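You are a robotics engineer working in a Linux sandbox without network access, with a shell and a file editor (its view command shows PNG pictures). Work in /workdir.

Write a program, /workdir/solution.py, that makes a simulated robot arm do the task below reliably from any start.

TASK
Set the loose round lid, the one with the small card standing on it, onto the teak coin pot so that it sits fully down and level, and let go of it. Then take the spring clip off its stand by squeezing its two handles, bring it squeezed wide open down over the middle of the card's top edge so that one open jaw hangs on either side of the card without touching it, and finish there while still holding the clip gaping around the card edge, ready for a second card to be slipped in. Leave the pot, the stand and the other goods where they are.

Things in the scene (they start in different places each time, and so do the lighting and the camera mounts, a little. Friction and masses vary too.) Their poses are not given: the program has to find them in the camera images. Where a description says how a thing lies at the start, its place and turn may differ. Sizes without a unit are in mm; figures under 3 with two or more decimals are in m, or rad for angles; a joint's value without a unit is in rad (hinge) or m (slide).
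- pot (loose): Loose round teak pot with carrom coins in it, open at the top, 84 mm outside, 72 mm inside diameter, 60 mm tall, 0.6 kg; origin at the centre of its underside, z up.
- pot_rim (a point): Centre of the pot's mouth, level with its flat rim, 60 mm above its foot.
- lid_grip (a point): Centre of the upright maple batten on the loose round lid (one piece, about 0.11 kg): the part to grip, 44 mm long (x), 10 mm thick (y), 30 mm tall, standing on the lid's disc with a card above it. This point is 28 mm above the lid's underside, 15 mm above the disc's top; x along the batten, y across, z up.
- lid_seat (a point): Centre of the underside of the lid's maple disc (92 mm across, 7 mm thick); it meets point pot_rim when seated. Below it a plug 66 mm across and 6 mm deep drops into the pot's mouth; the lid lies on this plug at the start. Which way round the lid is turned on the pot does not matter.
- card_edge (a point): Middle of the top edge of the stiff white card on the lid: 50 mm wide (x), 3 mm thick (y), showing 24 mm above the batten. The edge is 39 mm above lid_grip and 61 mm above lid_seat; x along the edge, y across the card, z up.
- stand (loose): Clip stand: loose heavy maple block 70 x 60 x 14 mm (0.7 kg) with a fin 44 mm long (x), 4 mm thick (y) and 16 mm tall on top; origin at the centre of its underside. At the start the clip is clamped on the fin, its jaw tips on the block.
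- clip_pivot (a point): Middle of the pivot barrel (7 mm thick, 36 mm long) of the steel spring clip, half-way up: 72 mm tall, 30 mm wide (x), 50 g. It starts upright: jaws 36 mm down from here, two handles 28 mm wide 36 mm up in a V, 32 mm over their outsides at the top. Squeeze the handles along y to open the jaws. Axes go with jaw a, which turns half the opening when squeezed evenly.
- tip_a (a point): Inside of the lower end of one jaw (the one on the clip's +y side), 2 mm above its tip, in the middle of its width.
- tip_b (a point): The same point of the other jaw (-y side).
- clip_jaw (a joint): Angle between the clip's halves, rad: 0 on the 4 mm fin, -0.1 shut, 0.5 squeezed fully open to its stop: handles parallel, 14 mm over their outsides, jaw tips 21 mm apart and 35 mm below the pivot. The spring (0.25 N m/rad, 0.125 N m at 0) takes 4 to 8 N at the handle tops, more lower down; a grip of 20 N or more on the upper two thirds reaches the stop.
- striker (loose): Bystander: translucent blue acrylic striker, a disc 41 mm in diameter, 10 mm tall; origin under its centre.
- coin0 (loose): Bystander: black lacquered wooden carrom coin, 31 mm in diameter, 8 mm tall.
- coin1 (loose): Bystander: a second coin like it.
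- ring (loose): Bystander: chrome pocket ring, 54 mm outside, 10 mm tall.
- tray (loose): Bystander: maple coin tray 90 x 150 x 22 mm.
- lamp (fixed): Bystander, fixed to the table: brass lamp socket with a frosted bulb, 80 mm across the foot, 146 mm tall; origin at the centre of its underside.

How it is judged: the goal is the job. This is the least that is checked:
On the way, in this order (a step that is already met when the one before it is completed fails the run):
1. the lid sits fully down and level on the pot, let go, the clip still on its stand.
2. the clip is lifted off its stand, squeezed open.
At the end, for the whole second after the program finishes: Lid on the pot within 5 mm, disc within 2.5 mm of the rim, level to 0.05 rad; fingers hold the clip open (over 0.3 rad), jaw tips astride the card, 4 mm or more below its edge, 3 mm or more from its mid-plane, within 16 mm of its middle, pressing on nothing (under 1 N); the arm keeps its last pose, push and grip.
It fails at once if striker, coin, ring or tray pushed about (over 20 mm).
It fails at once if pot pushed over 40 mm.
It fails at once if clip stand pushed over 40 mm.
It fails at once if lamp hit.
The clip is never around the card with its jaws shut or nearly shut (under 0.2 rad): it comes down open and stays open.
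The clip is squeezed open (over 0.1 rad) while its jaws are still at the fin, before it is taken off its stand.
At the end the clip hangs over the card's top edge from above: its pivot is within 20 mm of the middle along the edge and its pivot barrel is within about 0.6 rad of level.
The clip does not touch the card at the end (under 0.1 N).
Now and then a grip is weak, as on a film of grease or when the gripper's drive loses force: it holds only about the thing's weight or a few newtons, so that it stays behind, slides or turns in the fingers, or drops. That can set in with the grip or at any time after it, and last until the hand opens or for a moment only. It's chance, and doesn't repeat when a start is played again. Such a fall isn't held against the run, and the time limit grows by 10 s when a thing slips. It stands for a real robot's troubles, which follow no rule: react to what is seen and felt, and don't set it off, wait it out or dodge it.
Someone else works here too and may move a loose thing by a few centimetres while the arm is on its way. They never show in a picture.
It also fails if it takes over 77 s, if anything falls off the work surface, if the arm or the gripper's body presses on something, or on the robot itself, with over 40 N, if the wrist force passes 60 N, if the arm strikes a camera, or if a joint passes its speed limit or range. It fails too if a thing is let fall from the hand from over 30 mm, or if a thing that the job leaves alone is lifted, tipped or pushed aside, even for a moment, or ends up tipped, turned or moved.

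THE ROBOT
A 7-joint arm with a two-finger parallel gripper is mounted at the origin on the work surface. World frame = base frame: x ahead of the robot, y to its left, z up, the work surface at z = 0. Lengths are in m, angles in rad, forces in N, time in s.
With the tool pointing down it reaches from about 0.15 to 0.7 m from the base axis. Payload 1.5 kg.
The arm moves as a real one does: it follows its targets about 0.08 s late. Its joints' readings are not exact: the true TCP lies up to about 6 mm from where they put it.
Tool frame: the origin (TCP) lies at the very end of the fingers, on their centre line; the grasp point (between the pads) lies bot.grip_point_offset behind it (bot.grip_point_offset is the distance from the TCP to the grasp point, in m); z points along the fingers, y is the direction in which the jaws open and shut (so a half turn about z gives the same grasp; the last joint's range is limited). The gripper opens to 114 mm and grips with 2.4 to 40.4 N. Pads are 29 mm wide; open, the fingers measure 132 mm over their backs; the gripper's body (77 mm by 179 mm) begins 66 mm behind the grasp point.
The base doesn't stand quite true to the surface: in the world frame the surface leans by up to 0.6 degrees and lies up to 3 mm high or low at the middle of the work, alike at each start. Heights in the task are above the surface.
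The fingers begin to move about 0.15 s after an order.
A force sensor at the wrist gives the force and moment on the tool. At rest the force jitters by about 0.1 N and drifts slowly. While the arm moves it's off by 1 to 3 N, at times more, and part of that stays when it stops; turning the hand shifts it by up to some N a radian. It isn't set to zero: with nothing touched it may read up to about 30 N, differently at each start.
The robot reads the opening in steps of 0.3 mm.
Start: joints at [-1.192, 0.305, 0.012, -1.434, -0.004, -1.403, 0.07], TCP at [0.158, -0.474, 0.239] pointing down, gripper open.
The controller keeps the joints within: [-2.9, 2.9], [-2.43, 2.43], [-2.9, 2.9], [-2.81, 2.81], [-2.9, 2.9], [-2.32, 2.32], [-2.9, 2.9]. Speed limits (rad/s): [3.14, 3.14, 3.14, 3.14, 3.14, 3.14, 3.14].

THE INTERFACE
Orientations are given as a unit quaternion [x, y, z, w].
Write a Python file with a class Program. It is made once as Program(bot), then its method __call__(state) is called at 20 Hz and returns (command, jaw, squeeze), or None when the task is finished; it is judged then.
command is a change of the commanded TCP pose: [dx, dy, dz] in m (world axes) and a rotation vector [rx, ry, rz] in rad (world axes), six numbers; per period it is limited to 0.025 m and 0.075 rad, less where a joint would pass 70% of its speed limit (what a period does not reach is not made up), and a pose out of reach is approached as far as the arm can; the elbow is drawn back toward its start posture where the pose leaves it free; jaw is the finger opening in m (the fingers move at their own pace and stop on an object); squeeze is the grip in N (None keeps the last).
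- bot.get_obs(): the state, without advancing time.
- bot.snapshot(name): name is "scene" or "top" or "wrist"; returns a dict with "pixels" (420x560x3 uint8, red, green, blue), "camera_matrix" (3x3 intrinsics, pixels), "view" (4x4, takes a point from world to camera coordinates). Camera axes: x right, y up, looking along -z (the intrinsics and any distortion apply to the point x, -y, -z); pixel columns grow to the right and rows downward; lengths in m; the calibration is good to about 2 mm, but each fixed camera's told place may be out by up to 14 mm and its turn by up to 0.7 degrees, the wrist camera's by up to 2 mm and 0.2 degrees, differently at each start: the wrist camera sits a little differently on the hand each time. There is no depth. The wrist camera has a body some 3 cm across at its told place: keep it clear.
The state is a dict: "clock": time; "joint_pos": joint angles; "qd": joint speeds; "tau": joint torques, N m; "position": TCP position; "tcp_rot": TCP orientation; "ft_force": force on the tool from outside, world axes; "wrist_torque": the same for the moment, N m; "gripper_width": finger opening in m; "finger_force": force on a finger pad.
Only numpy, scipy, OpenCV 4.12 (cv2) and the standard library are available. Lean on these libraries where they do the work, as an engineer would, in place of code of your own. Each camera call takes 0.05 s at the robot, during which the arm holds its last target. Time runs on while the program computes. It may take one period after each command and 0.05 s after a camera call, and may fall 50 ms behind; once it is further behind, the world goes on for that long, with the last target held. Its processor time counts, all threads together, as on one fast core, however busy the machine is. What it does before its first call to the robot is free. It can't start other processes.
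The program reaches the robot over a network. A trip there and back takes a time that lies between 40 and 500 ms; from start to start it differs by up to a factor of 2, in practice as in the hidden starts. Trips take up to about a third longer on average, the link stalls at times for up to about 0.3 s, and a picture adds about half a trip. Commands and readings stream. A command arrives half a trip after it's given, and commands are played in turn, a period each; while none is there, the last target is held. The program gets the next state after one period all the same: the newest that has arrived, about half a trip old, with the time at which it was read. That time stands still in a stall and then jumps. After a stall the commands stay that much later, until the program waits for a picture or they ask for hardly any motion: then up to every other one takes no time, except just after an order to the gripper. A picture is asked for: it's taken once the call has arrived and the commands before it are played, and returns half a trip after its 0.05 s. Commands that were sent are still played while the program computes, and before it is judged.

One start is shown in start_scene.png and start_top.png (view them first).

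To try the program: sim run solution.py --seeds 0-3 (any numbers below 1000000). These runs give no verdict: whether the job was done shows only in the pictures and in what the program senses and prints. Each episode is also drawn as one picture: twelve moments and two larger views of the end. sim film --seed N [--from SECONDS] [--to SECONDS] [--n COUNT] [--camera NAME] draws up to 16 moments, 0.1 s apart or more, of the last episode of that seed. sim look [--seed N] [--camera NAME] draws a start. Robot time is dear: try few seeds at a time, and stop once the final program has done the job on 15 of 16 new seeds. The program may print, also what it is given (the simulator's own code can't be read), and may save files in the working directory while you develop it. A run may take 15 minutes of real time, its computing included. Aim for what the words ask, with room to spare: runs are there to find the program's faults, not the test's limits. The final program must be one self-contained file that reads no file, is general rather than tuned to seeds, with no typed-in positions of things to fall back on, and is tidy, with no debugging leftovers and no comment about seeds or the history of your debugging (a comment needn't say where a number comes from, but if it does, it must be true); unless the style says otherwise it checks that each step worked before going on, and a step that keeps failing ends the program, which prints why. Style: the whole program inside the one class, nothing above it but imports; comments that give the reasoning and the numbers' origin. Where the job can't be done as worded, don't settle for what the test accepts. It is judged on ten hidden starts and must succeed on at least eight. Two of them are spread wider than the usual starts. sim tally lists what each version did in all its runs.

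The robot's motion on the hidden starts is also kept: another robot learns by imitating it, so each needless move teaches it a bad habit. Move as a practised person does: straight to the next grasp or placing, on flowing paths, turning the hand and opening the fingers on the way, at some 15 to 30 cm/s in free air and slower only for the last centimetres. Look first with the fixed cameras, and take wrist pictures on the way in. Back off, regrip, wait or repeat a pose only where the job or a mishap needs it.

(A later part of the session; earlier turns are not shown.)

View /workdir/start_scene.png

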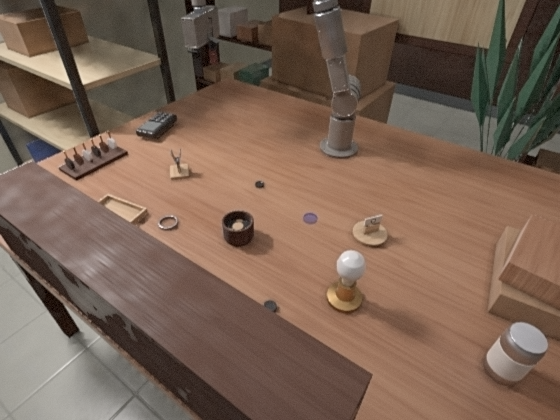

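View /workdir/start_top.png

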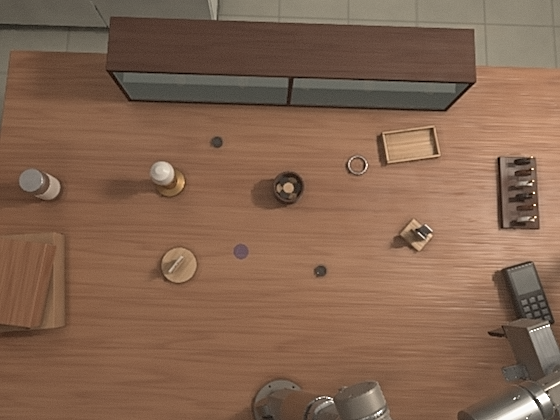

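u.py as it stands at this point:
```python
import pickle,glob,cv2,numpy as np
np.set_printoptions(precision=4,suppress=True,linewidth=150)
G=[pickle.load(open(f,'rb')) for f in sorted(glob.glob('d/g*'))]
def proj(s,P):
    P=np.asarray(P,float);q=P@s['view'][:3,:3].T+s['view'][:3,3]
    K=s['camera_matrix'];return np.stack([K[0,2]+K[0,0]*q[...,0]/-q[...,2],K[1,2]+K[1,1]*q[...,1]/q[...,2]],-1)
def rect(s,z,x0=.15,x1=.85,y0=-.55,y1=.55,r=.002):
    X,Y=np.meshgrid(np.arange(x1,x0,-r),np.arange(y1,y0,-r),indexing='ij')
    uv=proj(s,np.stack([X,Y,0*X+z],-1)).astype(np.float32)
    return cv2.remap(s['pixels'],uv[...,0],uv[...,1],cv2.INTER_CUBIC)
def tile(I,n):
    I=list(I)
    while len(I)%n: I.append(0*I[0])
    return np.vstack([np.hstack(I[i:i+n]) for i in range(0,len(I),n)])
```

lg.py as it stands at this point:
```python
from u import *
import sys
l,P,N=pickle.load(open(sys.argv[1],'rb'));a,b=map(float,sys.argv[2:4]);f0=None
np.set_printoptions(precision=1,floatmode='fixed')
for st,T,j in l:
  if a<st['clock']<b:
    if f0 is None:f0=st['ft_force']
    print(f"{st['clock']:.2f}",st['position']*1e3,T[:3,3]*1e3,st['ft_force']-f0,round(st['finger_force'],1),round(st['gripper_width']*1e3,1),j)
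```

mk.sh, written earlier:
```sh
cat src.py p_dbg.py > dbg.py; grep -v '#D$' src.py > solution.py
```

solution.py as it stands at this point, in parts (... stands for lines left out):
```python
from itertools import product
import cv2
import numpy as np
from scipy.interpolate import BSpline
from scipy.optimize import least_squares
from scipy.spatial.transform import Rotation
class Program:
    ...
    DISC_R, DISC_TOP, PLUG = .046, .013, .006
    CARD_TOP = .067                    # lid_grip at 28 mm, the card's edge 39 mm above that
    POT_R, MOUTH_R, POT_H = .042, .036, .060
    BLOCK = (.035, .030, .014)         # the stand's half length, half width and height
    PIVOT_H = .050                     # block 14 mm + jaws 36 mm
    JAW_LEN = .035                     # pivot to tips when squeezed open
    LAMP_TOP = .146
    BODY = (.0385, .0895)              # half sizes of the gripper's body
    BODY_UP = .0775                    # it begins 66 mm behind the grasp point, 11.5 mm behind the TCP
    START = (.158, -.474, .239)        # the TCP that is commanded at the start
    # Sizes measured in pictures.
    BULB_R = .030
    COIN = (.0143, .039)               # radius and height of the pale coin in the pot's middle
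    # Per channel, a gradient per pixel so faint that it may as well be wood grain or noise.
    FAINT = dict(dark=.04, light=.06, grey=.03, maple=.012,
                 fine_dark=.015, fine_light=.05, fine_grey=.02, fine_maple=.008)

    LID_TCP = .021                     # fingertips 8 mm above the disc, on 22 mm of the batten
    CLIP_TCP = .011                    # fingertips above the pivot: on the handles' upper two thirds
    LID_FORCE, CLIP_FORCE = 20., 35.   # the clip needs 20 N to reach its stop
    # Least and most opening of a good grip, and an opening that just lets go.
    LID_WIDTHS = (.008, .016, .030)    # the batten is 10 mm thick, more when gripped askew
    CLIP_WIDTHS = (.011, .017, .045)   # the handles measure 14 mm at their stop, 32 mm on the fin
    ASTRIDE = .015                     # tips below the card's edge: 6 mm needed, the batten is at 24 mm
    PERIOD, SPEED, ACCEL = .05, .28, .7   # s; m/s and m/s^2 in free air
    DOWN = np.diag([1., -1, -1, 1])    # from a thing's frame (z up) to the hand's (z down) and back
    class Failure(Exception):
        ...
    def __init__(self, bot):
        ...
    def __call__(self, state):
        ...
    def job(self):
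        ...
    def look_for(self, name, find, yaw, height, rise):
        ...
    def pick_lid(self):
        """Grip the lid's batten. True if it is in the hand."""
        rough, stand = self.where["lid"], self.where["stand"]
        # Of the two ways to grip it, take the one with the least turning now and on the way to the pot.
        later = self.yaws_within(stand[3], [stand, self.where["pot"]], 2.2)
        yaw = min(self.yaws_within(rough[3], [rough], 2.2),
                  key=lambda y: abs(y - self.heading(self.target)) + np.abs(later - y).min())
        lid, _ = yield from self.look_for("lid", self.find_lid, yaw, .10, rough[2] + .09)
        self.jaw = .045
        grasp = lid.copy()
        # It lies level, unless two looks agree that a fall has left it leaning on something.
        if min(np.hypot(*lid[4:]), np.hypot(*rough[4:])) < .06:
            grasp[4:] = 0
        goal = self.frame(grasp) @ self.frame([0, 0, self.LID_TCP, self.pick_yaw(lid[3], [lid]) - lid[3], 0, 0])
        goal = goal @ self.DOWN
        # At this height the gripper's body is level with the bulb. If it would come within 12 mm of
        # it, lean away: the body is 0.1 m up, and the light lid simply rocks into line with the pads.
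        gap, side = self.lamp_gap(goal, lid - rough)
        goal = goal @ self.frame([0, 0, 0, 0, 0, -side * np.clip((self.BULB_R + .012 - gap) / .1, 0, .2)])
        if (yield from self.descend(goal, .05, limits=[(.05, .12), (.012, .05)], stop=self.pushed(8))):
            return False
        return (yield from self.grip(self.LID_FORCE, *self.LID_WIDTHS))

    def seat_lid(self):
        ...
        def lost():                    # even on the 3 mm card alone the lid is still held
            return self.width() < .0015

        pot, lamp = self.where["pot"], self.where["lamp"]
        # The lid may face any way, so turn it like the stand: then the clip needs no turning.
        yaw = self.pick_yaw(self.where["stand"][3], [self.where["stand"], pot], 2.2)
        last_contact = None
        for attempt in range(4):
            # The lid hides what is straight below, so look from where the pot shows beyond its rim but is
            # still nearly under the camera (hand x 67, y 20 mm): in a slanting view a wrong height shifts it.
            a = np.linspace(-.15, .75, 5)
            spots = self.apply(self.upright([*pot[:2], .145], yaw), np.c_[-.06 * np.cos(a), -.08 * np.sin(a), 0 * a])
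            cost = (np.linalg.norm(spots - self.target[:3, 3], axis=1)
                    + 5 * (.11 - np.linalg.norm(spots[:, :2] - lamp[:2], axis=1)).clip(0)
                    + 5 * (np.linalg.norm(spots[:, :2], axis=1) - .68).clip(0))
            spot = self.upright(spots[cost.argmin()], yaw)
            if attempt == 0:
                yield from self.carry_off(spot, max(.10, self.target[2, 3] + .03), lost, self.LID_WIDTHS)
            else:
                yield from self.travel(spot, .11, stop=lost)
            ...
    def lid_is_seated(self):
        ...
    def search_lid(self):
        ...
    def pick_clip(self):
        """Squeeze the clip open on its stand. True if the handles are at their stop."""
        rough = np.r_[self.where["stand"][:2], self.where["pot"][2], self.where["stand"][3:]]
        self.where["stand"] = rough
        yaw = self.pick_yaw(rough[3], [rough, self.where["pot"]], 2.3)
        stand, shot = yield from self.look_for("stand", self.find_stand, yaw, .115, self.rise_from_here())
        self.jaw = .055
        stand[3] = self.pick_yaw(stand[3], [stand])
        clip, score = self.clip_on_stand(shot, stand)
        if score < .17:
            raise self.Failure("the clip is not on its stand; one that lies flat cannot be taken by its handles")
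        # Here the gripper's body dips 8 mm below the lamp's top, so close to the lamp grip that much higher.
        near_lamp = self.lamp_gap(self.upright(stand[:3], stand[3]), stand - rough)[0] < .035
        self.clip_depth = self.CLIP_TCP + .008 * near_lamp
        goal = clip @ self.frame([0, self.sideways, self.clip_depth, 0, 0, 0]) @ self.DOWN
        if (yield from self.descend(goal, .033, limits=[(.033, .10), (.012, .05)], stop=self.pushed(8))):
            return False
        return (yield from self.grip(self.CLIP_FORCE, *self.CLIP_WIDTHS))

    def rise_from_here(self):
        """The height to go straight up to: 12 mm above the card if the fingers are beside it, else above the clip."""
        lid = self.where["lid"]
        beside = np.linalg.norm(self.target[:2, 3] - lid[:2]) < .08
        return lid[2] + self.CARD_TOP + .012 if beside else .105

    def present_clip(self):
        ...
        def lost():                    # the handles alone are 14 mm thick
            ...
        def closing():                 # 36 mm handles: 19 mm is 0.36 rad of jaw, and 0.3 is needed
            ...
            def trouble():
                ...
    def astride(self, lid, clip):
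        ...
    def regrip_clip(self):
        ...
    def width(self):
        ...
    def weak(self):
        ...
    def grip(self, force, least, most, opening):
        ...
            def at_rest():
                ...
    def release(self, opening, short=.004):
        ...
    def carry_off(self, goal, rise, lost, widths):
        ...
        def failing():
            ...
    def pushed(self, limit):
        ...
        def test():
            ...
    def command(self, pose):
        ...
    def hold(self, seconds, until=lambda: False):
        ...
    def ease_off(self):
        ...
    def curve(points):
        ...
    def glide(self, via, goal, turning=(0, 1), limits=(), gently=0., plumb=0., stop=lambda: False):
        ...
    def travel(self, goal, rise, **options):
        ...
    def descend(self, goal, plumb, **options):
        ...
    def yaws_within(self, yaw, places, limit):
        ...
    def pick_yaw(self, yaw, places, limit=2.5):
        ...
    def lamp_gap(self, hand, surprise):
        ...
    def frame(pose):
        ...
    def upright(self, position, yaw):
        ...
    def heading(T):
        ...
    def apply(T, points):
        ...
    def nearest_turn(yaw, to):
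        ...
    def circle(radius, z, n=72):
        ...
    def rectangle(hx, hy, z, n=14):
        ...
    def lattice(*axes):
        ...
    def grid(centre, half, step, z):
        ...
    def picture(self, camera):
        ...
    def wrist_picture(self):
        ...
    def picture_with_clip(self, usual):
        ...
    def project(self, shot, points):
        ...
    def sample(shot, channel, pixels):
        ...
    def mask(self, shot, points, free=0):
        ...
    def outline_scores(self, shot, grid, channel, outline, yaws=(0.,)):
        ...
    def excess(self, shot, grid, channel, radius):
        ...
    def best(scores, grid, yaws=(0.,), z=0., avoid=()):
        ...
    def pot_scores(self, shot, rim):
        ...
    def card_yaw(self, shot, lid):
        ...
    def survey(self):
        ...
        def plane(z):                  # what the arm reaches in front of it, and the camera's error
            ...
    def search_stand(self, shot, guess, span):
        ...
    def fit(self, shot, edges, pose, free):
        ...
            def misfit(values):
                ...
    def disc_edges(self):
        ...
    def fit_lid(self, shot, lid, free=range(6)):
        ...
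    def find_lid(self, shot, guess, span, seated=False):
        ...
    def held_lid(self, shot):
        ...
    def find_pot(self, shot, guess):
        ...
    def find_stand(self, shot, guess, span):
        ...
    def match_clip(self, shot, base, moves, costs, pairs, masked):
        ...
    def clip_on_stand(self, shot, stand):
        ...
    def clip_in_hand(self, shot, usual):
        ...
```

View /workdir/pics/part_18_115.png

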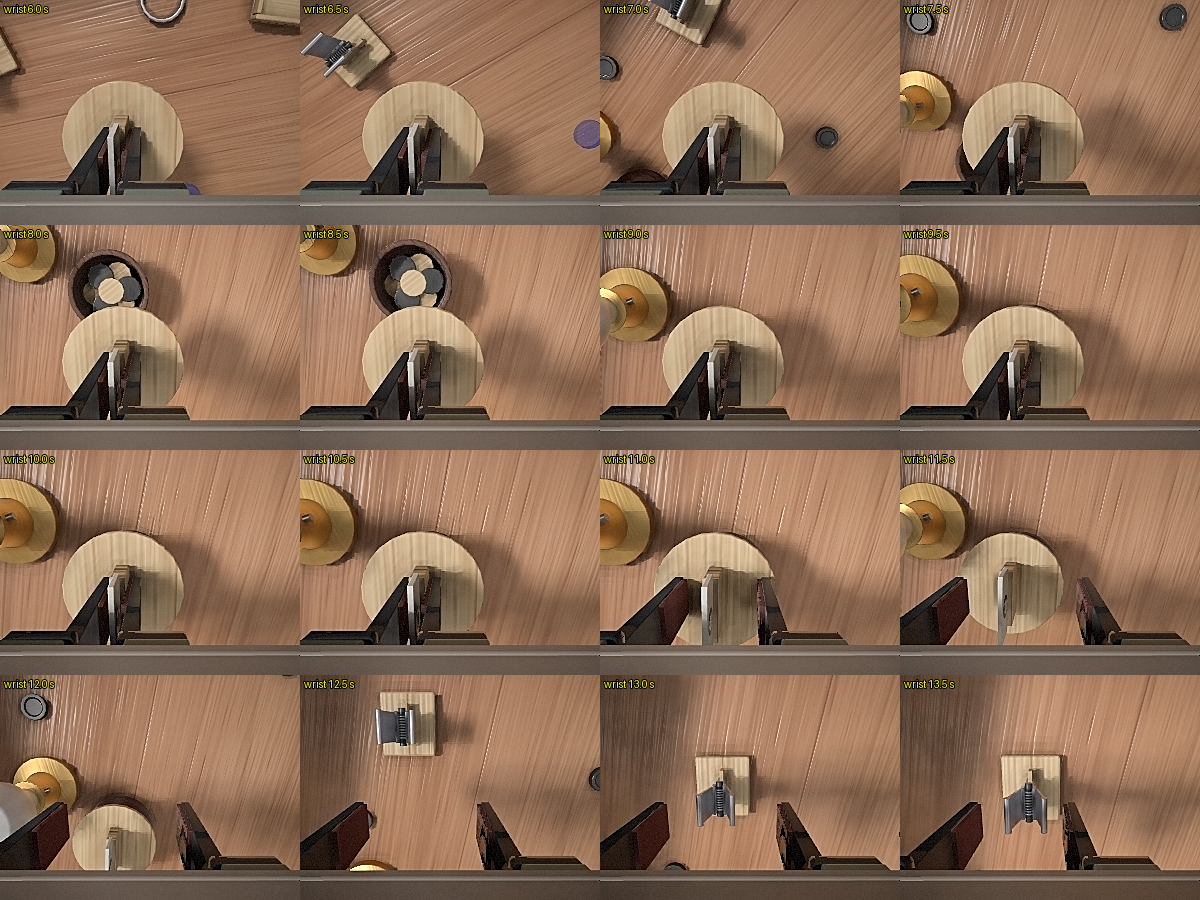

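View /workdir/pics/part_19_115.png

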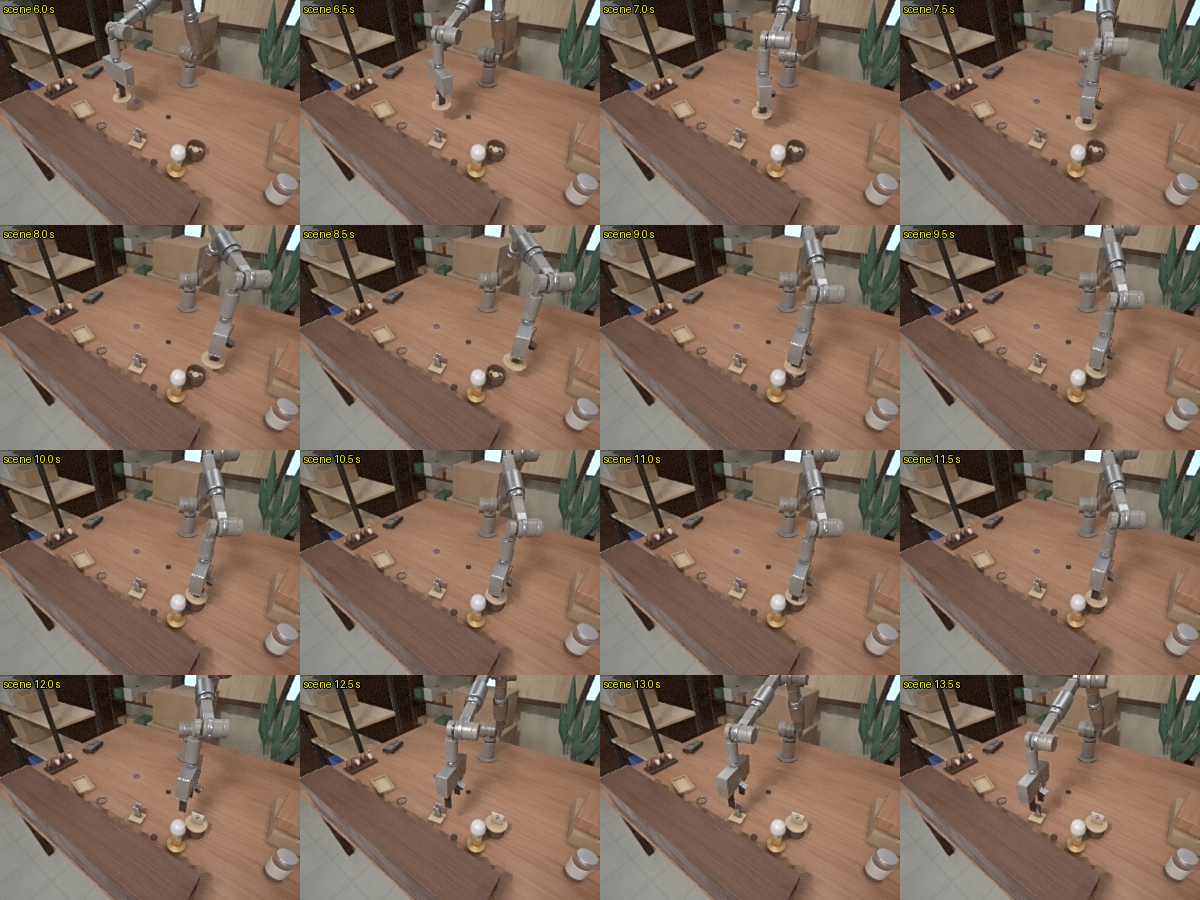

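```bash
cd /workdir; for t in "8.5 9.0" "9.5 10" "10.5 11" "11.5 12" "12.5 19"; do set -- $t; sim film --seed 115 --from $1 --to $2 --n 2 --camera scene | cut -d' ' -f2; done > fl; python3 -c "
from u import *
T=[]
for f in open('fl').read().split():
    a=cv2.imread(f)
    for o in(0,600): T.append(cv2.resize(a[230:350,330+o:450+o],None,fx=3,fy=3,interpolation=cv2.INTER_CUBIC))
cv2.imwrite('m.png',tile(T,5))"; mv d/r* old/; sim run dbg.py --seeds 115; python3 lg.py d/r* 8.3 11.6; sim tally | tail -1
```

View /workdir/m.png

```text
seed 115: ran (19.07 s, 0.45 s of it while the program computed)
  peaks (forces smoothed over 0.04 s; joint_speed as a share of its limit): {'wrist_N': 8.08, 'joint_speed': 0.36}
  printed:
    d/r1799222859390842846.pkl
    0.12 survey [0.6525 0.3    0.     0.    ] [0.5325 0.3275 0.     0.    ] [ 0.53   -0.17    0.      3.0369] [0.6275 0.075  0.     1.7671]
    2.92 lid [ 0.5383 -0.173   0.0012  3.0564  0.0287 -0.0018] 0.99
    4.81 gripped 0.009805 [-0.0014 -0.0001 -0.0012]
    8.06 held [ 0.0015 -0.0006  0.0202] [0.0247 0.0034] 0.53
    8.06 pot [0.542  0.3237 0.0029 0.     0.     0.    ] 0.51
    10.08 touch [ 0.0002 -0.0005  0.0059] high 0.0019
    10.78 seated [ 0.0005 -0.0005  0.0011 -0.0304  0.0013  0.0172] 0.46
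    12.68 stand [0.6379 0.0741 0.0029 1.7593 0.     0.    ] 0.68
    12.68 clip [-0.003 -0.001  0.05 ] 0.0 0.38331958651542664
    14.46 gripped 0.013515 [ 0.0006 -0.0008 -0.    ]
    16.41 inhand [ 0.     -0.0001  0.009 ] -0.0 0.36
    16.41 card [ 0.5424  0.3232  0.0578 -1.3439  0.      0.    ] 0.72 0.058
    17.61 inhand [ 0.     -0.0001  0.009 ] -0.0 0.35
    Done: jaw tips 16 mm below the card's edge, 0.1 mm along it and -0.5 mm across from its middle, handles 13.5 mm apart.
seed 115 drawn, picture: /workdir/pics/film_72_115.png
1 run
8.33 [509.4 382.0 145.6] [510.8 380.4 143.9] [0.0 0.0 0.0] 20.0 9.8 0.0
8.38 [509.6 381.7 145.3] [512.8 376.8 142.6] [-0.2 -0.2  0.1] 20.0 9.8 0.0
8.43 [509.7 381.5 145.1] [515.6 371.7 140.6] [-0.1 -0.4  0.1] 20.0 9.8 0.0
8.48 [510.2 381.3 145.1] [519.1 365.3 137.9] [-0.2 -0.5  0.3] 20.0 9.8 0.0
8.53 [511.4 381.4 144.8] [523.4 357.4 134.3] [-0.7  1.3  1.0] 20.0 9.8 0.0
8.58 [513.8 377.9 142.9] [528.4 348.4 129.6] [0.2 1.3 0.8] 20.0 9.8 0.0
8.63 [516.5 371.7 140.1] [533.0 339.9 124.3] [-1.1  0.1  0.5] 20.0 9.8 0.0
8.68 [520.3 365.0 136.5] [536.6 333.3 118.9] [-1.1  0.4 -0.4] 20.0 9.8 0.0
8.73 [524.6 356.5 132.6] [539.2 328.7 113.6] [-1.8  0.0  0.1] 20.0 9.8 0.0
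8.78 [530.0 346.7 128.1] [540.6 326.1 108.6] [-0.8 -0.5 -1.0] 20.0 9.8 0.0
8.83 [535.2 337.3 122.8] [541.1 325.1 104.7] [-0.1 -0.3 -0.2] 20.0 9.8 0.0
8.88 [540.4 327.5 117.4] [541.2 325.1 102.3] [ 1.9 -1.4 -1.5] 20.0 9.8 0.0
8.93 [543.5 320.1 112.3] [541.2 325.1 100.4] [ 0.2 -2.0 -0.2] 20.0 9.8 0.0
8.98 [544.2 316.9 107.7] [541.2 325.1  98.4] [ 0.2 -2.4  0.1] 20.0 9.8 0.0
9.03 [542.3 319.2 103.7] [541.2 325.1  96.4] [-0.6  0.1 -0.7] 20.0 9.8 0.0
9.08 [540.2 323.1 100.9] [541.2 325.2  94.4] [-0.5  0.2 -1.0] 20.0 9.8 0.0
9.13 [539.6 326.2  98.9] [541.4 325.1  92.4] [ 0.4 -1.7  0.0] 20.0 9.8 0.0
9.18 [540.2 328.4  97.0] [541.4 324.9  90.4] [ 1.0  0.7 -0.3] 20.0 9.8 0.0
9.23 [540.3 327.1  95.3] [541.5 324.7  88.9] [-0.8 -0.3  0.4] 20.0 9.8 0.0
9.28 [540.4 325.7  93.2] [541.6 324.7  88.1] [-0.7 -0.3 -0.2] 20.0 9.8 0.0
9.33 [541.1 324.8  91.2] [541.6 324.7  87.3] [-0.3 -0.2 -0.5] 20.0 9.8 0.0
9.38 [542.1 324.1  89.4] [541.5 324.8  86.5] [ 0.8 -0.3 -0.6] 20.0 9.8 0.0
9.43 [541.4 324.4  88.2] [541.5 324.8  85.7] [-0.2  0.2  0.1] 20.0 9.8 0.0
9.48 [541.3 324.6  87.3] [541.5 324.8  84.9] [-0.4 -0.3 -0.0] 20.0 9.8 0.0
9.53 [541.2 324.8  86.6] [541.5 324.9  84.1] [ 0.3  0.1 -0.2] 20.0 9.8 0.0
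9.58 [541.1 324.8  85.8] [541.5 324.9  83.3] [ 0.0 -0.2 -0.3] 20.0 9.8 0.0
9.63 [541.1 324.8  85.1] [541.5 324.9  82.5] [-0.3 -0.5  0.1] 20.0 9.8 0.0
9.68 [541.1 324.8  84.2] [541.5 324.9  81.7] [-0.4  0.1  0.3] 20.0 9.8 0.0
9.73 [541.1 324.8  83.4] [541.5 324.9  80.9] [-0.0  0.4 -0.3] 20.0 9.8 0.0
9.78 [541.0 324.8  82.6] [541.5 325.0  80.1] [-0.4  0.1 -0.2] 20.0 9.8 0.0
9.83 [541.1 324.8  81.8] [541.5 325.0  79.3] [ 0.0  0.1 -0.1] 20.0 9.8 0.0
9.88 [541.1 324.7  81.0] [541.5 325.0  78.5] [-0.2 -0.6 -0.2] 20.0 9.8 0.0
9.93 [541.1 324.7  80.2] [541.5 325.0  77.7] [-0.1 -0.4  0.3] 20.0 9.8 0.0
9.98 [541.1 324.6  79.4] [541.5 325.1  76.9] [-0.0 -0.3  0.2] 20.0 9.8 0.0
10.03 [541.3 324.6  79.1] [541.5 325.1  76.1] [-0.4 -0.3  2.0] 20.0 9.8 0.0
10.08 [541.3 324.5  79.0] [541.5 325.1  76.8] [-0.5 -0.2  4.1] 20.0 9.8 0.0
10.13 [541.3 324.5  78.9] [541.5 325.1  78.4] [-0.8 -0.4  6.2] 20.0 9.8 0.0
10.18 [541.3 324.5  78.9] [541.5 325.1  79.0] [-0.9 -0.5  7.6] 20.0 9.8 0.0
10.23 [541.3 324.5  78.9] [541.5 325.1  79.0] [-1.2 -0.7  7.7] 20.0 9.8 0.08
10.28 [541.3 324.5  78.9] [541.5 325.1  79.0] [-0.6 -0.3  7.6] 20.0 9.8 0.08
10.33 [541.3 324.5  78.9] [541.5 325.1  79.0] [-0.6 -0.5  7.6] 20.0 9.8 0.08
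10.38 [541.3 324.5  78.9] [541.5 325.1  79.0] [-0.7 -0.5  7.7] 20.0 9.8 0.08
10.43 [541.3 324.5  78.9] [541.5 325.1  79.0] [-0.8 -0.4  7.9] 20.0 9.8 0.08
10.48 [541.0 324.4  77.8] [541.5 325.1  79.0] [ 0.0 -0.7  0.4] 0.0 11.7 0.08
10.53 [541.1 324.4  77.6] [541.5 325.1  79.0] [ 0.2 -0.6  1.2] 0.0 16.2 0.08
10.58 [541.6 324.6  77.7] [541.5 325.1  79.0] [ 0.1 -0.3  1.7] 0.0 21.2 0.08
10.63 [541.4 324.4  77.5] [541.5 325.1  79.0] [-0.7 -0.3  1.0] 0.0 26.8 0.08
10.68 [541.3 324.0  77.7] [541.5 325.1  79.0] [ 0.4 -0.0  1.1] 0.0 32.3 0.08
10.73 [541.6 324.1  77.5] [541.5 325.1  79.0] [ 0.4 -0.2  0.3] 0.0 37.9 0.08
10.78 [541.6 324.1  77.7] [541.5 325.1  79.9] [-0.2 -0.1  1.0] 0.0 43.7 0.08
10.97 [541.2 324.2  77.6] [541.5 325.1  82.5] [-0.1 -0.6  1.1] 0.0 65.2 0.08
11.03 [541.1 324.2  77.5] [541.5 325.1  86.8] [-0.1 -0.1  0.9] 0.0 71.0 0.08
11.07 [540.7 324.0  77.6] [541.5 325.1  92.9] [0.1 0.3 1.0] 0.0 76.3 0.08
11.12 [539.8 323.5  77.6] [541.5 325.1 100.7] [ 0.2 -0.1  0.6] 0.0 78.7 0.08
11.18 [538.5 323.1  79.0] [541.5 325.1 110.2] [ 0.2 -0.4 -0.4] 0.0 79.5 0.08
11.22 [538.4 323.2  83.6] [541.5 325.1 120.6] [-0.8 -0.9 -0.3] 0.0 79.8 0.08
11.28 [539.0 323.5  91.0] [541.5 325.1 129.4] [-0.5 -1.7  0.0] 0.0 80.0 0.08
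11.32 [539.5 323.7 100.1] [541.5 323.6 136.4] [ 0.3 -0.9  0.1] 0.0 80.0 0.08
11.38 [539.8 323.9 110.2] [541.6 320.0 141.7] [-0.6  0.4  0.9] 0.0 80.0 0.08
11.43 [540.3 324.1 120.2] [541.6 313.9 145.7] [ 0.1 -0.5  2.8] 0.0 80.0 0.08
11.47 [540.5 324.0 128.8] [541.6 305.2 148.1] [-0.1 -0.1  1.9] 0.0 80.0 0.08
11.53 [539.7 323.0 135.4] [541.7 295.8 148.9] [ 0.2 -0.4  0.9] 0.0 80.0 0.08
11.57 [538.4 321.1 140.6] [542.4 287.1 148.7] [-1.8  0.7  0.4] 0.0 80.0 0.08
version 14, dbg.py: 1 runs, on seeds 115; peak wrist force 8 N, highest fall 0 mm, largest shift of a thing to be left alone 0 mm
```

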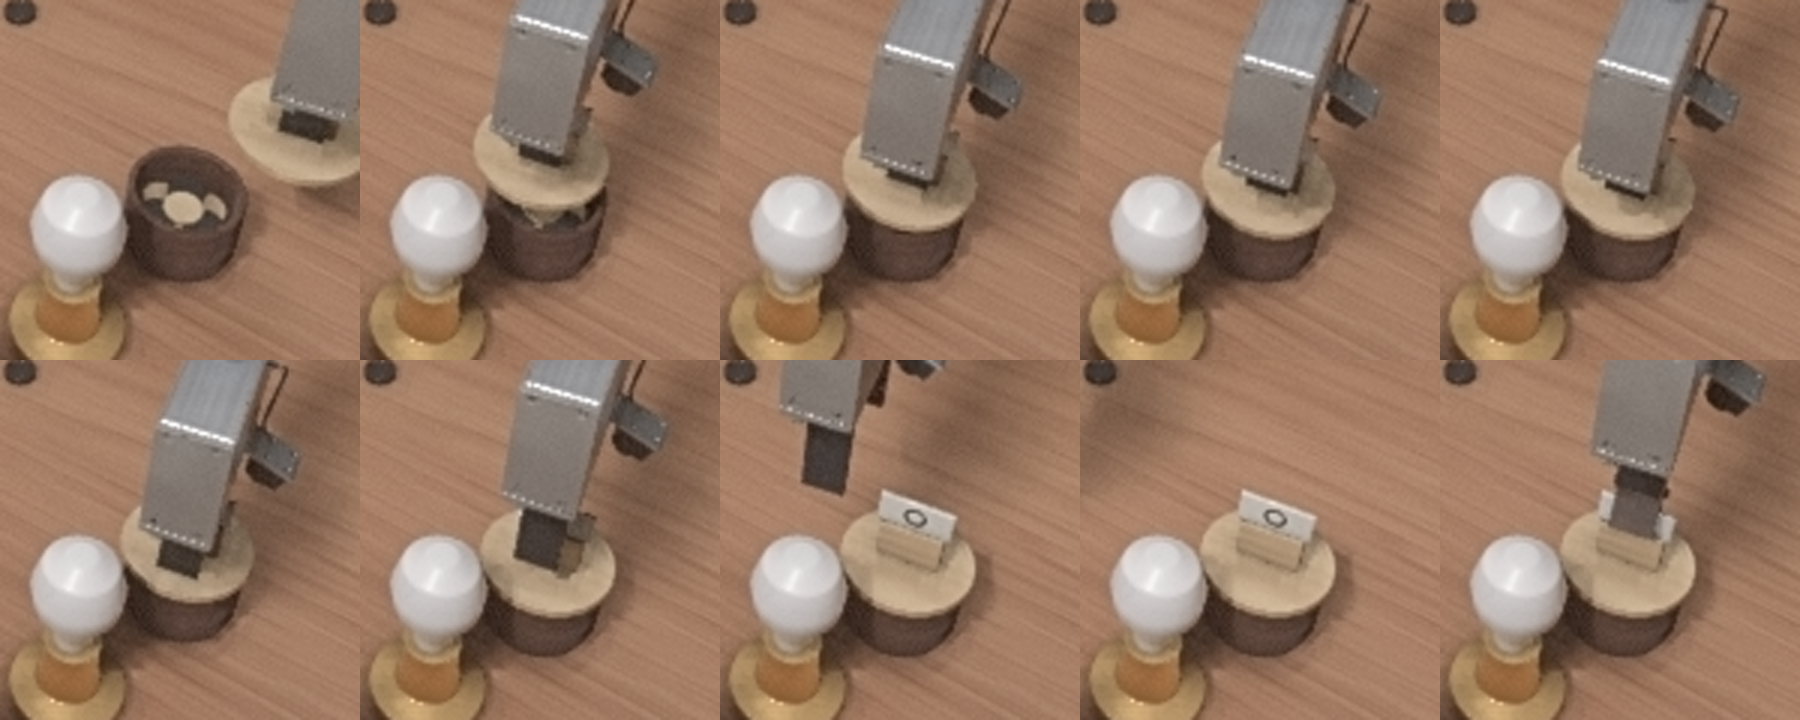

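```bash
cd /workdir; cp pics/part_18_115.png orig_w.png; sim film --seed 115 --from 5.85 --to 13.35 --n 16 --camera wrist | cut -d' ' -f2 > f2; python3 -c "
from u import *
T=[]
for f in ('orig_w.png',open('f2').read().strip()):
  a=cv2.imread(f)
  for i in range(4): T.append(cv2.resize(a[500:675,300*i+30:300*i+220],None,fx=2.4,fy=2.4,interpolation=cv2.INTER_CUBIC))
cv2.imwrite('m.png',tile(T,4))"
```

View /workdir/m.png

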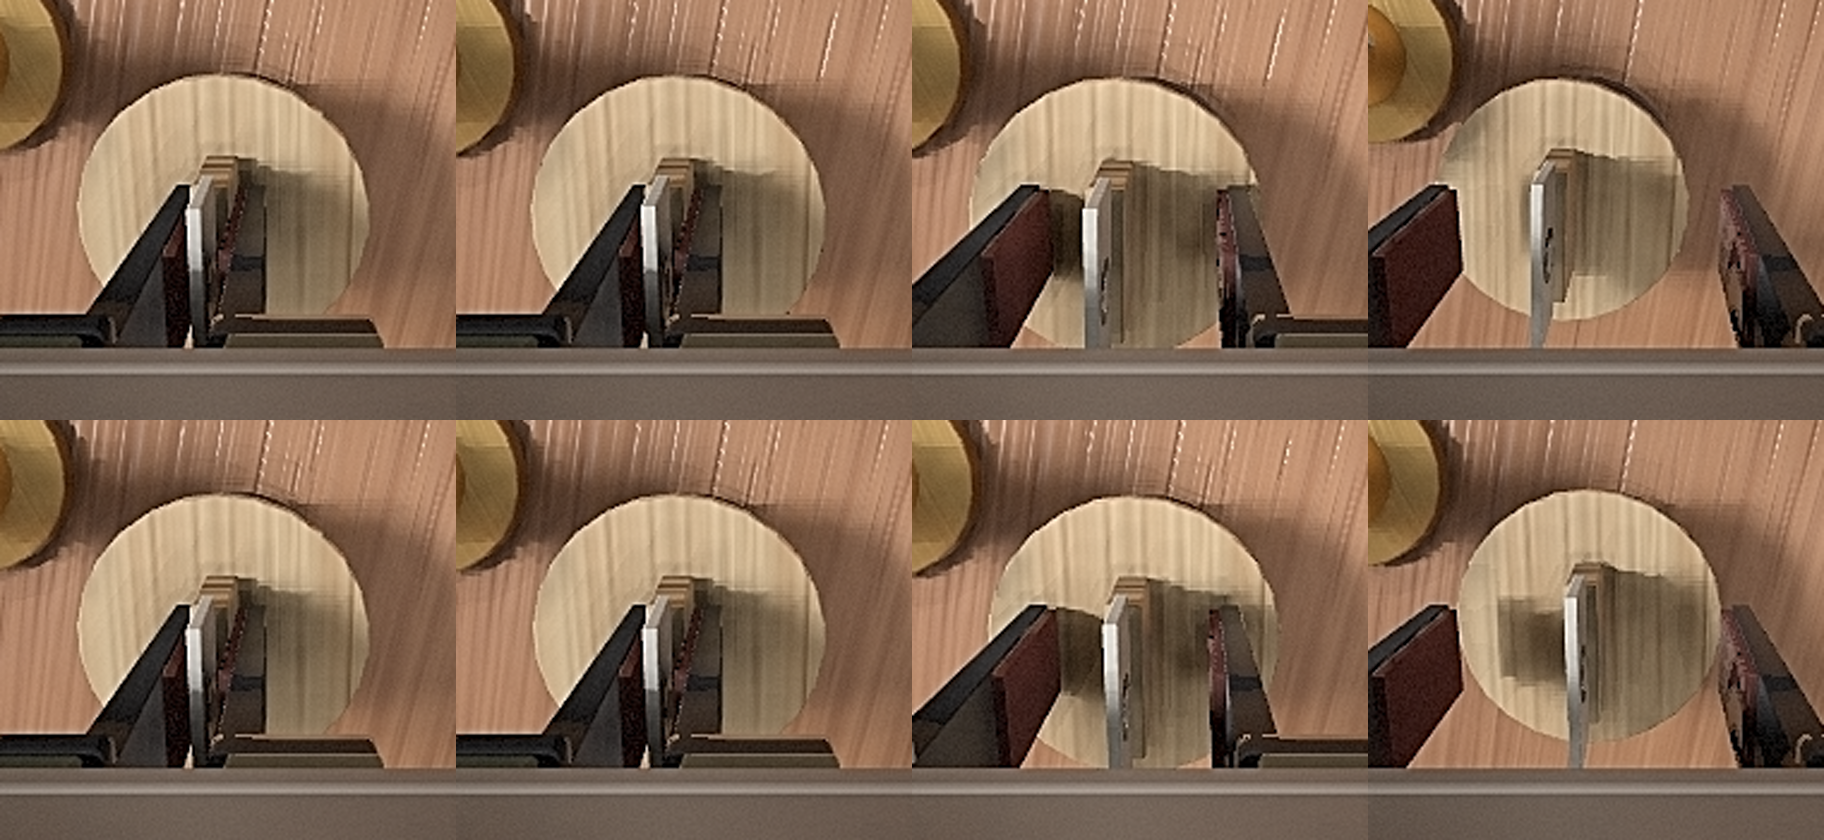

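```bash
cd /workdir; (cat dbg.py; cat <<'E'
_Q=Program
class Program(_Q):
    def grip(s,*a):
        yield from s.hold(.5)
        z0=s.state['position'][2];g=s.target.copy();g[2,3]-=.014;f0=s.state['ft_force'][2];o=[]
        def stop():
            o.append((round((z0-s.state['position'][2])*1e3,1),round(s.state['ft_force'][2]-f0,1)));return o[-1][1]>4
        yield from s.glide([],g,limits=[(1,.008)],stop=stop)
        print('z0-lid',z0-s.where['lid'][2],[(float(a),float(b)) for a,b in o[-12:]]);yield from s.ease_off()
        raise s.Failure('probe')
E
) > probe.py; sim run probe.py --seeds 115-117 | grep -v survey; python3 - <<'E'
from u import *
for f in sorted(glob.glob('old/r*'))[3:]:
    l,P,N=pickle.load(open(f,'rb'));t=[t for t,a in N if a[0]=='touch']
    if not t: continue
    t=t[-1];S=[s for s,_,_ in l if t-.05<s['clock']<t+1.05];f0=np.median([s['ft_force'][2] for s,_,_ in l if t-.6<s['clock']<t-.2])
    O=[s for s in S if s['gripper_width']>.015]
    print(round((S[0]['position'][2]-min(s['position'][2] for s in S))*1e3,1),np.round([s['ft_force'][2]-f0 for s in O],1))
E
```

```text
seed 115: ran (6.77 s, 0.2 s of it while the program computed)
  peaks (forces smoothed over 0.04 s; joint_speed as a share of its limit): {'wrist_N': 6.17, 'joint_speed': 0.14}
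  printed:
    d/r1799222958454175552.pkl
    2.90 lid [ 0.5383 -0.173   0.0013  3.0551  0.0285 -0.0017] 0.99
    z0-lid 0.01951993964603601 [(-0.3, -0.0), (-0.1, -0.3), (0.2, -0.1), (0.5, -0.3), (0.9, -0.4), (1.2, -0.0), (1.6, 0.2), (2.0, -0.2), (2.2, 1.4), (2.2, 1.9), (2.2, 3.2), (2.3, 4.5)]
    Stopped: probe
seed 116: ran (8.15 s, 0.18 s of it while the program computed)
  peaks (forces smoothed over 0.04 s; joint_speed as a share of its limit): {'wrist_N': 7.59, 'joint_speed': 0.21}
  printed:
    d/r1799222959362622359.pkl
    4.13 lid [ 0.4227  0.3457  0.003   2.4695  0.018  -0.0173] 0.97
    z0-lid 0.019715119077787106 [(-0.1, 0.3), (0.2, 0.4), (0.6, 0.4), (1.0, 0.3), (1.4, 0.8), (1.7, 0.1), (2.1, 0.3), (2.5, 0.6), (2.9, 0.7), (2.9, 2.3), (2.9, 3.5), (3.0, 4.7)]
    Stopped: probe
seed 117: ran (7.32 s, 0.2 s of it while the program computed)
  peaks (forces smoothed over 0.04 s; joint_speed as a share of its limit): {'wrist_N': 8.42, 'joint_speed': 0.23}; upsets: ['lid was moved 29 mm at 2.8 s']
  printed:
    d/r1799222959286770077.pkl
    3.82 lid [ 0.4796  0.2623  0.0026  2.8206  0.0216 -0.0079] 0.99
    3.82 gap 0.030926931179774825
    z0-lid 0.01982753145398614 [(0.0, 0.0), (-0.0, -0.1), (-0.1, -0.2), (-0.1, 0.0), (0.1, 1.4), (0.1, 2.4), (0.1, 3.8), (0.2, 5.5)]
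    Stopped: probe
seed 115 drawn, picture: /workdir/pics/film_75_115.png
seed 116 drawn, picture: /workdir/pics/film_75_116.png
seed 117 drawn, picture: /workdir/pics/film_75_117.png
3 run
2.0 [1.5 1.3 1.2 1.1 1.2 1.5 1.3 1.1]
1.6 [1.1 1.  1.2 1.  1.1 1.2 1.1 1.1]
1.9 [1.  1.3 1.3 1.5 1.4 1.2 1.2]
1.6 [2.3 0.7 1.7 0.8 1.6 0.9 1.  1.1]
2.2 [0.8 0.6 0.9 0.6 0.8 0.7 0.9 0.7]
1.8 [1.1 1.2 1.  1.  1.  1.1 1.  1.3]
1.6 [2.6 0.5 1.3 1.3 1.3 1.3 1.3 1. ]
1.7 [1.9 1.6 1.3 1.6 1.5 1.7 1.7]
1.3 [1.1 0.4 1.5 0.4 0.7 0.6 0.8 1.  1.  0.9]
1.7 [0.5 0.7 1.4 0.7 0.6 0.5 0.7 0.8]
1.8 [2.1 0.7 1.1 0.6 0.3 0.6 1.  1.2]
1.6 [1.  0.7 1.  0.4 0.8 0.3 1.  0.8 0.4]
2.1 [2.3 0.5 1.8 0.4 0.7 0.8 1.3 1. ]
2.1 [1.2 1.2 0.9 0.9 1.4 1.2 1.4 1.3 1. ]
1.6 [0.9 1.7 0.9 1.3 0.6 1.6 0.9 1.4 1.1 1.2]
1.7 [2.1 0.7 1.3 1.3 0.5 1.3 1.3 1. ]
1.3 [1.5 1.5 1.6 1.7 1.4 1.5 1.8 1.3 1.4 1.1]
1.6 [0.5 0.6 0.7 0.9 0.5 0.9 0.6]
1.9 [0.4 0.2 0.5 0.8 0.5 0.5 0.6 0.4]
1.4 [1.9 0.2 1.4 1.  1.4 0.7 0.7 1. ]
1.7 [1.1 1.  0.9 1.3 1.2 1.3 1.3 1.5]
2.5 [1.4 0.9 1.3 0.8 1.5 0.7 1.1 0.9 0.9]
```

```bash
cd /workdir; python3 - <<'E'
s=open('src.py').read()
def R(a,b):
    global s
    assert s.count(a)==1,(a,s.count(a));s=s.replace(a,b)
R('''    LID_TCP = .021                     # fingertips 8 mm above the disc, on 22 mm of the batten
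    CLIP_TCP = .011                    # fingertips above the pivot: on the handles' upper two thirds
''','''    # Grip heights. Measured by touch, the fingertips are about 4 mm nearer to a thing than the wrist
    # camera puts them, and both heights allow for that.
    LID_TCP = .026                     # fingertips 9 mm above the disc, so that opening does not drag it
    CLIP_TCP = .014                    # fingertips 10 mm above the pivot: the handles' upper two thirds
''')
R('''        goal = goal @ self.frame([0, 0, 0, 0, 0, -side * np.clip((self.BULB_R + .012 - gap) / .1, 0, .2)])
''','''        lean = np.clip((self.BULB_R + .012 - gap) / .1, 0, .2)
        # Leaning lowers one open finger, some 25 mm out from the middle, so rise by as much.
        goal = goal @ self.frame([0, 0, -.025 * lean, 0, 0, -side * lean])
''')
R("self.find_lid, yaw, .10, rough[2] + .09)","self.find_lid, yaw, .105, rough[2] + .095)")
R("[*pot[:2], .145]","[*pot[:2], .15]")
R("max(.10, self.target[2, 3] + .03)","max(.105, self.target[2, 3] + .03)")
R("self.travel(spot, .11, stop","self.travel(spot, .115, stop")
R("yaw, .115, self.rise_from_here()","yaw, .118, self.rise_from_here()")
R("self.CARD_TOP + .012 if beside else .105","self.CARD_TOP + .016 if beside else .11")
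R("to: 12 mm above the card if the fingers are beside it, else above the clip.","to: clear of the card if the fingers are beside it, else of the clip.")
R("dips 8 mm below the lamp's top","dips some 8 mm below the lamp's top")
open('src.py','w').write(s)
E
sh mk.sh; sim run solution.py --seeds 200-207 | grep -v drawn; sim run solution.py --seeds 208-215| grep -v drawn; sim tally solution.py | tail -1
```

```text
seed 200: ran (17.91 s, 0.49 s of it while the program computed)
  peaks (forces smoothed over 0.04 s; joint_speed as a share of its limit): {'wrist_N': 9.76, 'joint_speed': 0.24}
  printed:
    Done: jaw tips 16 mm below the card's edge, -1.5 mm along it and -0.3 mm across from its middle, handles 13.5 mm apart.
seed 201: ran (20.07 s, 0.42 s of it while the program computed)
  peaks (forces smoothed over 0.04 s; joint_speed as a share of its limit): {'wrist_N': 9.32, 'joint_speed': 0.23}
  printed:
    Done: jaw tips 16 mm below the card's edge, -0.4 mm along it and -0.6 mm across from its middle, handles 13.5 mm apart.
seed 202: ran (17.09 s, 0.47 s of it while the program computed)
  peaks (forces smoothed over 0.04 s; joint_speed as a share of its limit): {'wrist_N': 8.54, 'joint_speed': 0.36}
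  printed:
    Done: jaw tips 16 mm below the card's edge, 0.2 mm along it and -0.5 mm across from its middle, handles 13.5 mm apart.
seed 203: ran (17.92 s, 0.49 s of it while the program computed)
  peaks (forces smoothed over 0.04 s; joint_speed as a share of its limit): {'wrist_N': 8.05, 'joint_speed': 0.3}; upsets: ['lid was moved 23 mm at 1.7 s']
  printed:
    Done: jaw tips 16 mm below the card's edge, -0.9 mm along it and -0.4 mm across from its middle, handles 13.5 mm apart.
seed 204: ran (21.13 s, 0.4 s of it while the program computed)
  peaks (forces smoothed over 0.04 s; joint_speed as a share of its limit): {'wrist_N': 9.58, 'joint_speed': 0.22}
  printed:
    Done: jaw tips 16 mm below the card's edge, -0.2 mm along it and 0.6 mm across from its middle, handles 13.5 mm apart.
seed 205: ran (21.11 s, 0.33 s of it while the program computed)
  peaks (forces smoothed over 0.04 s; joint_speed as a share of its limit): {'wrist_N': 7.23, 'joint_speed': 0.26}; upsets: ['lid was moved 21 mm at 2.7 s']
  printed:
    Done: jaw tips 16 mm below the card's edge, -0.1 mm along it and -0.6 mm across from its middle, handles 13.5 mm apart.
seed 206: ran (20.29 s, 0.38 s of it while the program computed)
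  peaks (forces smoothed over 0.04 s; joint_speed as a share of its limit): {'wrist_N': 10.03, 'joint_speed': 0.23}; upsets: ['lid was moved 22 mm at 3.1 s']
  printed:
    Done: jaw tips 16 mm below the card's edge, -0.6 mm along it and 0.7 mm across from its middle, handles 13.5 mm apart.
seed 207: ran (20.02 s, 0.38 s of it while the program computed)
  peaks (forces smoothed over 0.04 s; joint_speed as a share of its limit): {'wrist_N': 16.52, 'joint_speed': 0.22}; upsets: ['lid was moved 16 mm at 2.8 s']
  printed:
    Done: jaw tips 16 mm below the card's edge, -0.2 mm along it and -0.4 mm across from its middle, handles 13.5 mm apart.
8 run
seed 208: ran (21.52 s, 0.62 s of it while the program computed)
  peaks (forces smoothed over 0.04 s; joint_speed as a share of its limit): {'wrist_N': 8.25, 'joint_speed': 0.21}
  printed:
    Done: jaw tips 16 mm below the card's edge, 0.2 mm along it and -0.1 mm across from its middle, handles 13.5 mm apart.
seed 209: ran (19.76 s, 0.47 s of it while the program computed)
  peaks (forces smoothed over 0.04 s; joint_speed as a share of its limit): {'wrist_N': 8.74, 'joint_speed': 0.31}
  printed:
    Done: jaw tips 16 mm below the card's edge, -0.3 mm along it and -0.3 mm across from its middle, handles 13.5 mm apart.
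seed 210: ran (20.8 s, 0.47 s of it while the program computed)
  peaks (forces smoothed over 0.04 s; joint_speed as a share of its limit): {'wrist_N': 10.08, 'joint_speed': 0.33}; upsets: ['lid was moved 23 mm at 3.2 s']
  printed:
    Done: jaw tips 16 mm below the card's edge, -0.7 mm along it and -0.7 mm across from its middle, handles 13.5 mm apart.
seed 211: ran (20.62 s, 0.62 s of it while the program computed)
  peaks (forces smoothed over 0.04 s; joint_speed as a share of its limit): {'wrist_N': 9.02, 'joint_speed': 0.24}; upsets: ['lid was moved 22 mm at 1.9 s']
  printed:
    Done: jaw tips 16 mm below the card's edge, -0.3 mm along it and 0.1 mm across from its middle, handles 13.5 mm apart.
seed 212: ran (19.2 s, 0.47 s of it while the program computed)
  peaks (forces smoothed over 0.04 s; joint_speed as a share of its limit): {'wrist_N': 10.24, 'joint_speed': 0.2}
  printed:
    Done: jaw tips 16 mm below the card's edge, -0.7 mm along it and -0.2 mm across from its middle, handles 13.5 mm apart.
seed 213: ran (22.0 s, 0.42 s of it while the program computed)
  peaks (forces smoothed over 0.04 s; joint_speed as a share of its limit): {'wrist_N': 7.46, 'joint_speed': 0.22}
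  printed:
    Done: jaw tips 16 mm below the card's edge, -0.2 mm along it and 0.1 mm across from its middle, handles 13.5 mm apart.
seed 214: ran (21.9 s, 0.43 s of it while the program computed)
  peaks (forces smoothed over 0.04 s; joint_speed as a share of its limit): {'wrist_N': 10.32, 'joint_speed': 0.37}; upsets: ['lid was moved 24 mm at 3.9 s']
  printed:
    Done: jaw tips 16 mm below the card's edge, -0.3 mm along it and 0.2 mm across from its middle, handles 13.5 mm apart.
seed 215: ran (19.19 s, 0.46 s of it while the program computed)
  peaks (forces smoothed over 0.04 s; joint_speed as a share of its limit): {'wrist_N': 5.98, 'joint_speed': 0.32}; upsets: ['lid was moved 25 mm at 1.6 s']
  printed:
    Done: jaw tips 16 mm below the card's edge, -1.1 mm along it and -0.1 mm across from its middle, handles 13.5 mm apart.
8 run
version 16, solution.py as it stands: 16 runs, on seeds 200-215; peak wrist force 16 N, highest fall 1 mm, largest shift of a thing to be left alone 0 mm
```

```bash
cd /workdir; python3 -c "
from u import *
F=sorted(glob.glob('pics/film_*_2[01]?.png'),key=lambda f:f[-7:])
cv2.imwrite('m.png',tile([cv2.resize(cv2.imread(f)[795:1035,140:380],None,fx=1.6,fy=1.6,interpolation=cv2.INTER_CUBIC) for f in F],4))"; head -12 solution.py; grep -n "note\|#D\|seed\|open(" solution.py; wc -l solution.py
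```

View /workdir/m.png

```text
from itertools import product

import cv2
import numpy as np
from scipy.interpolate import BSpline
from scipy.optimize import least_squares
from scipy.spatial.transform import Rotation


class Program:
    """Seat the lid on the pot, then hold the spring clip open over the lid's card.

850 solution.py
```

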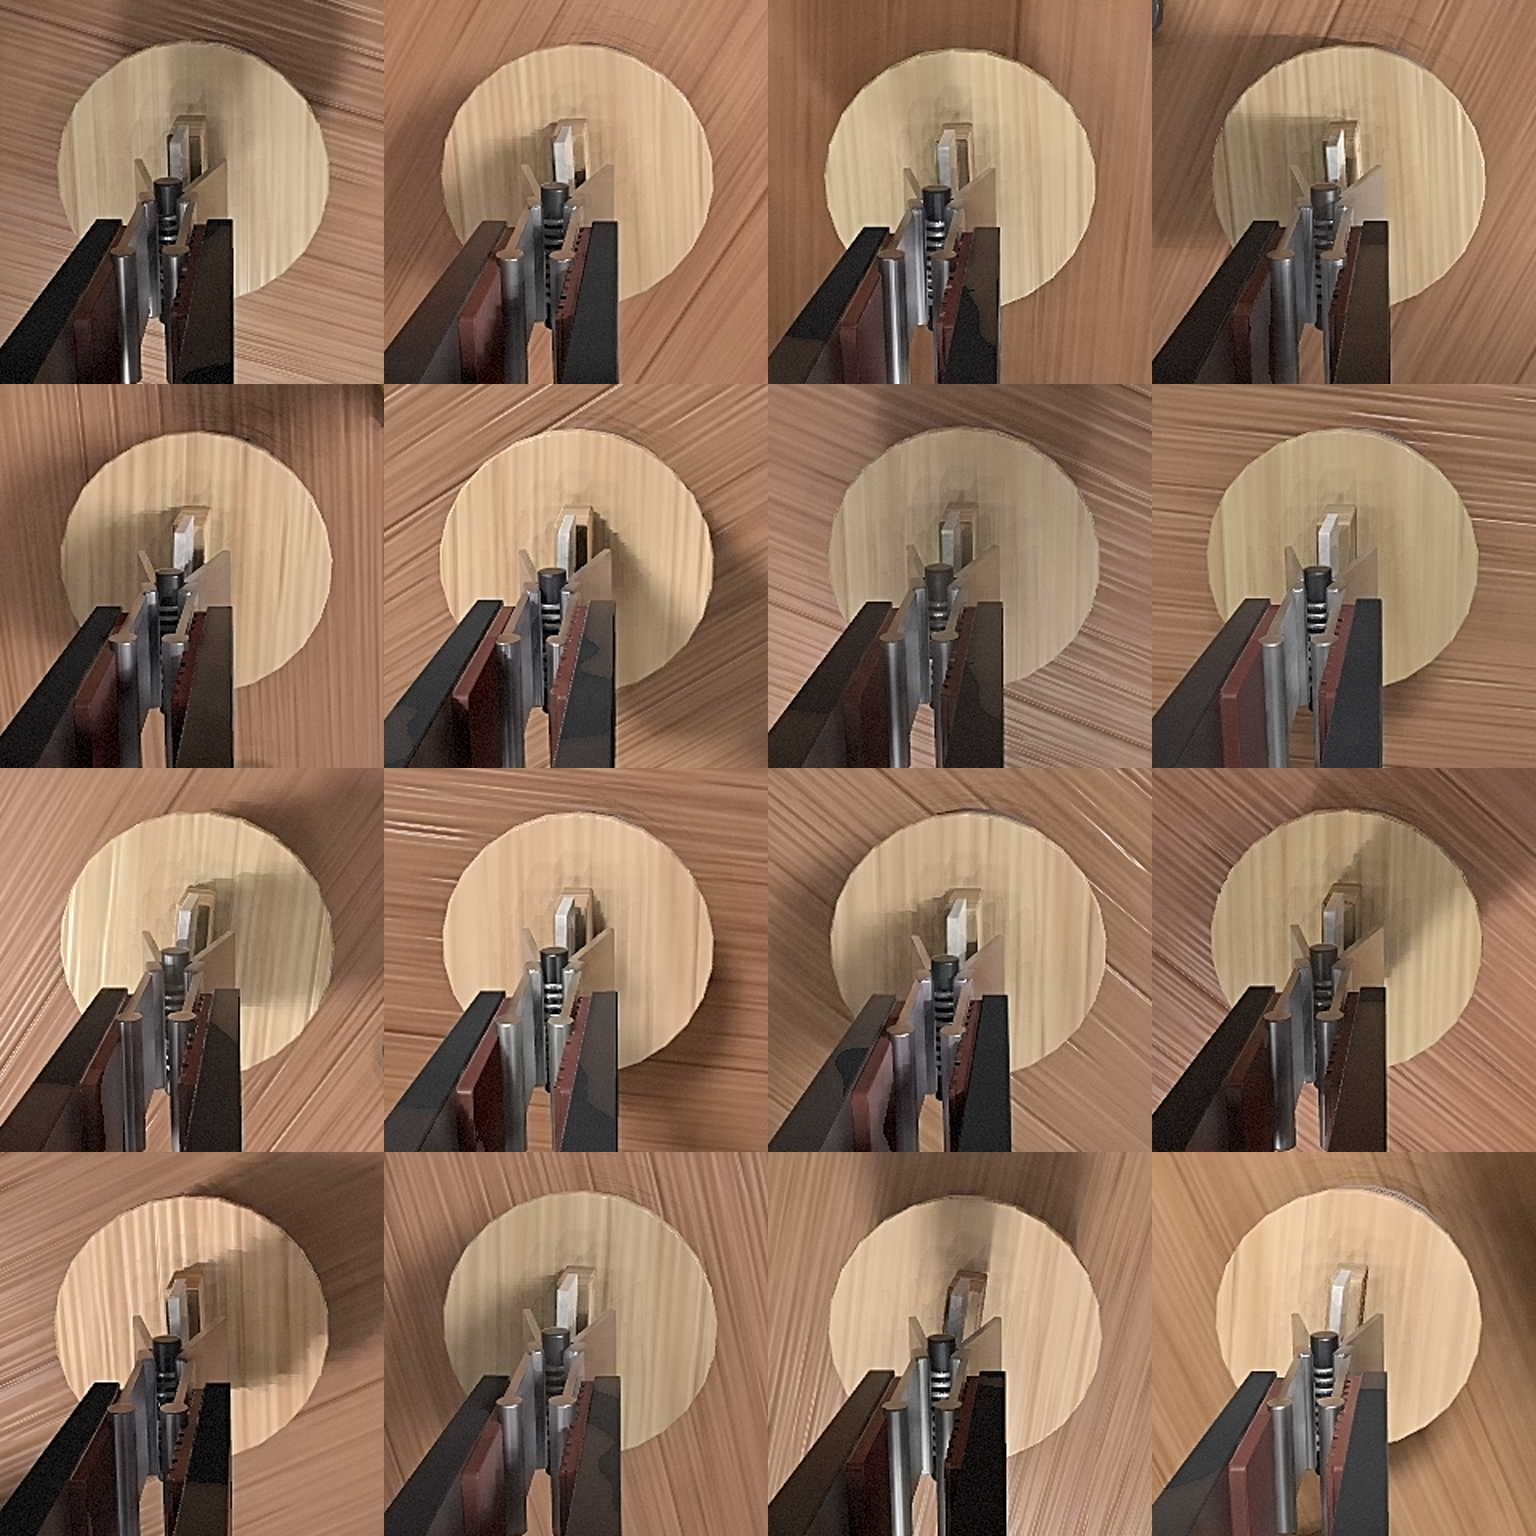

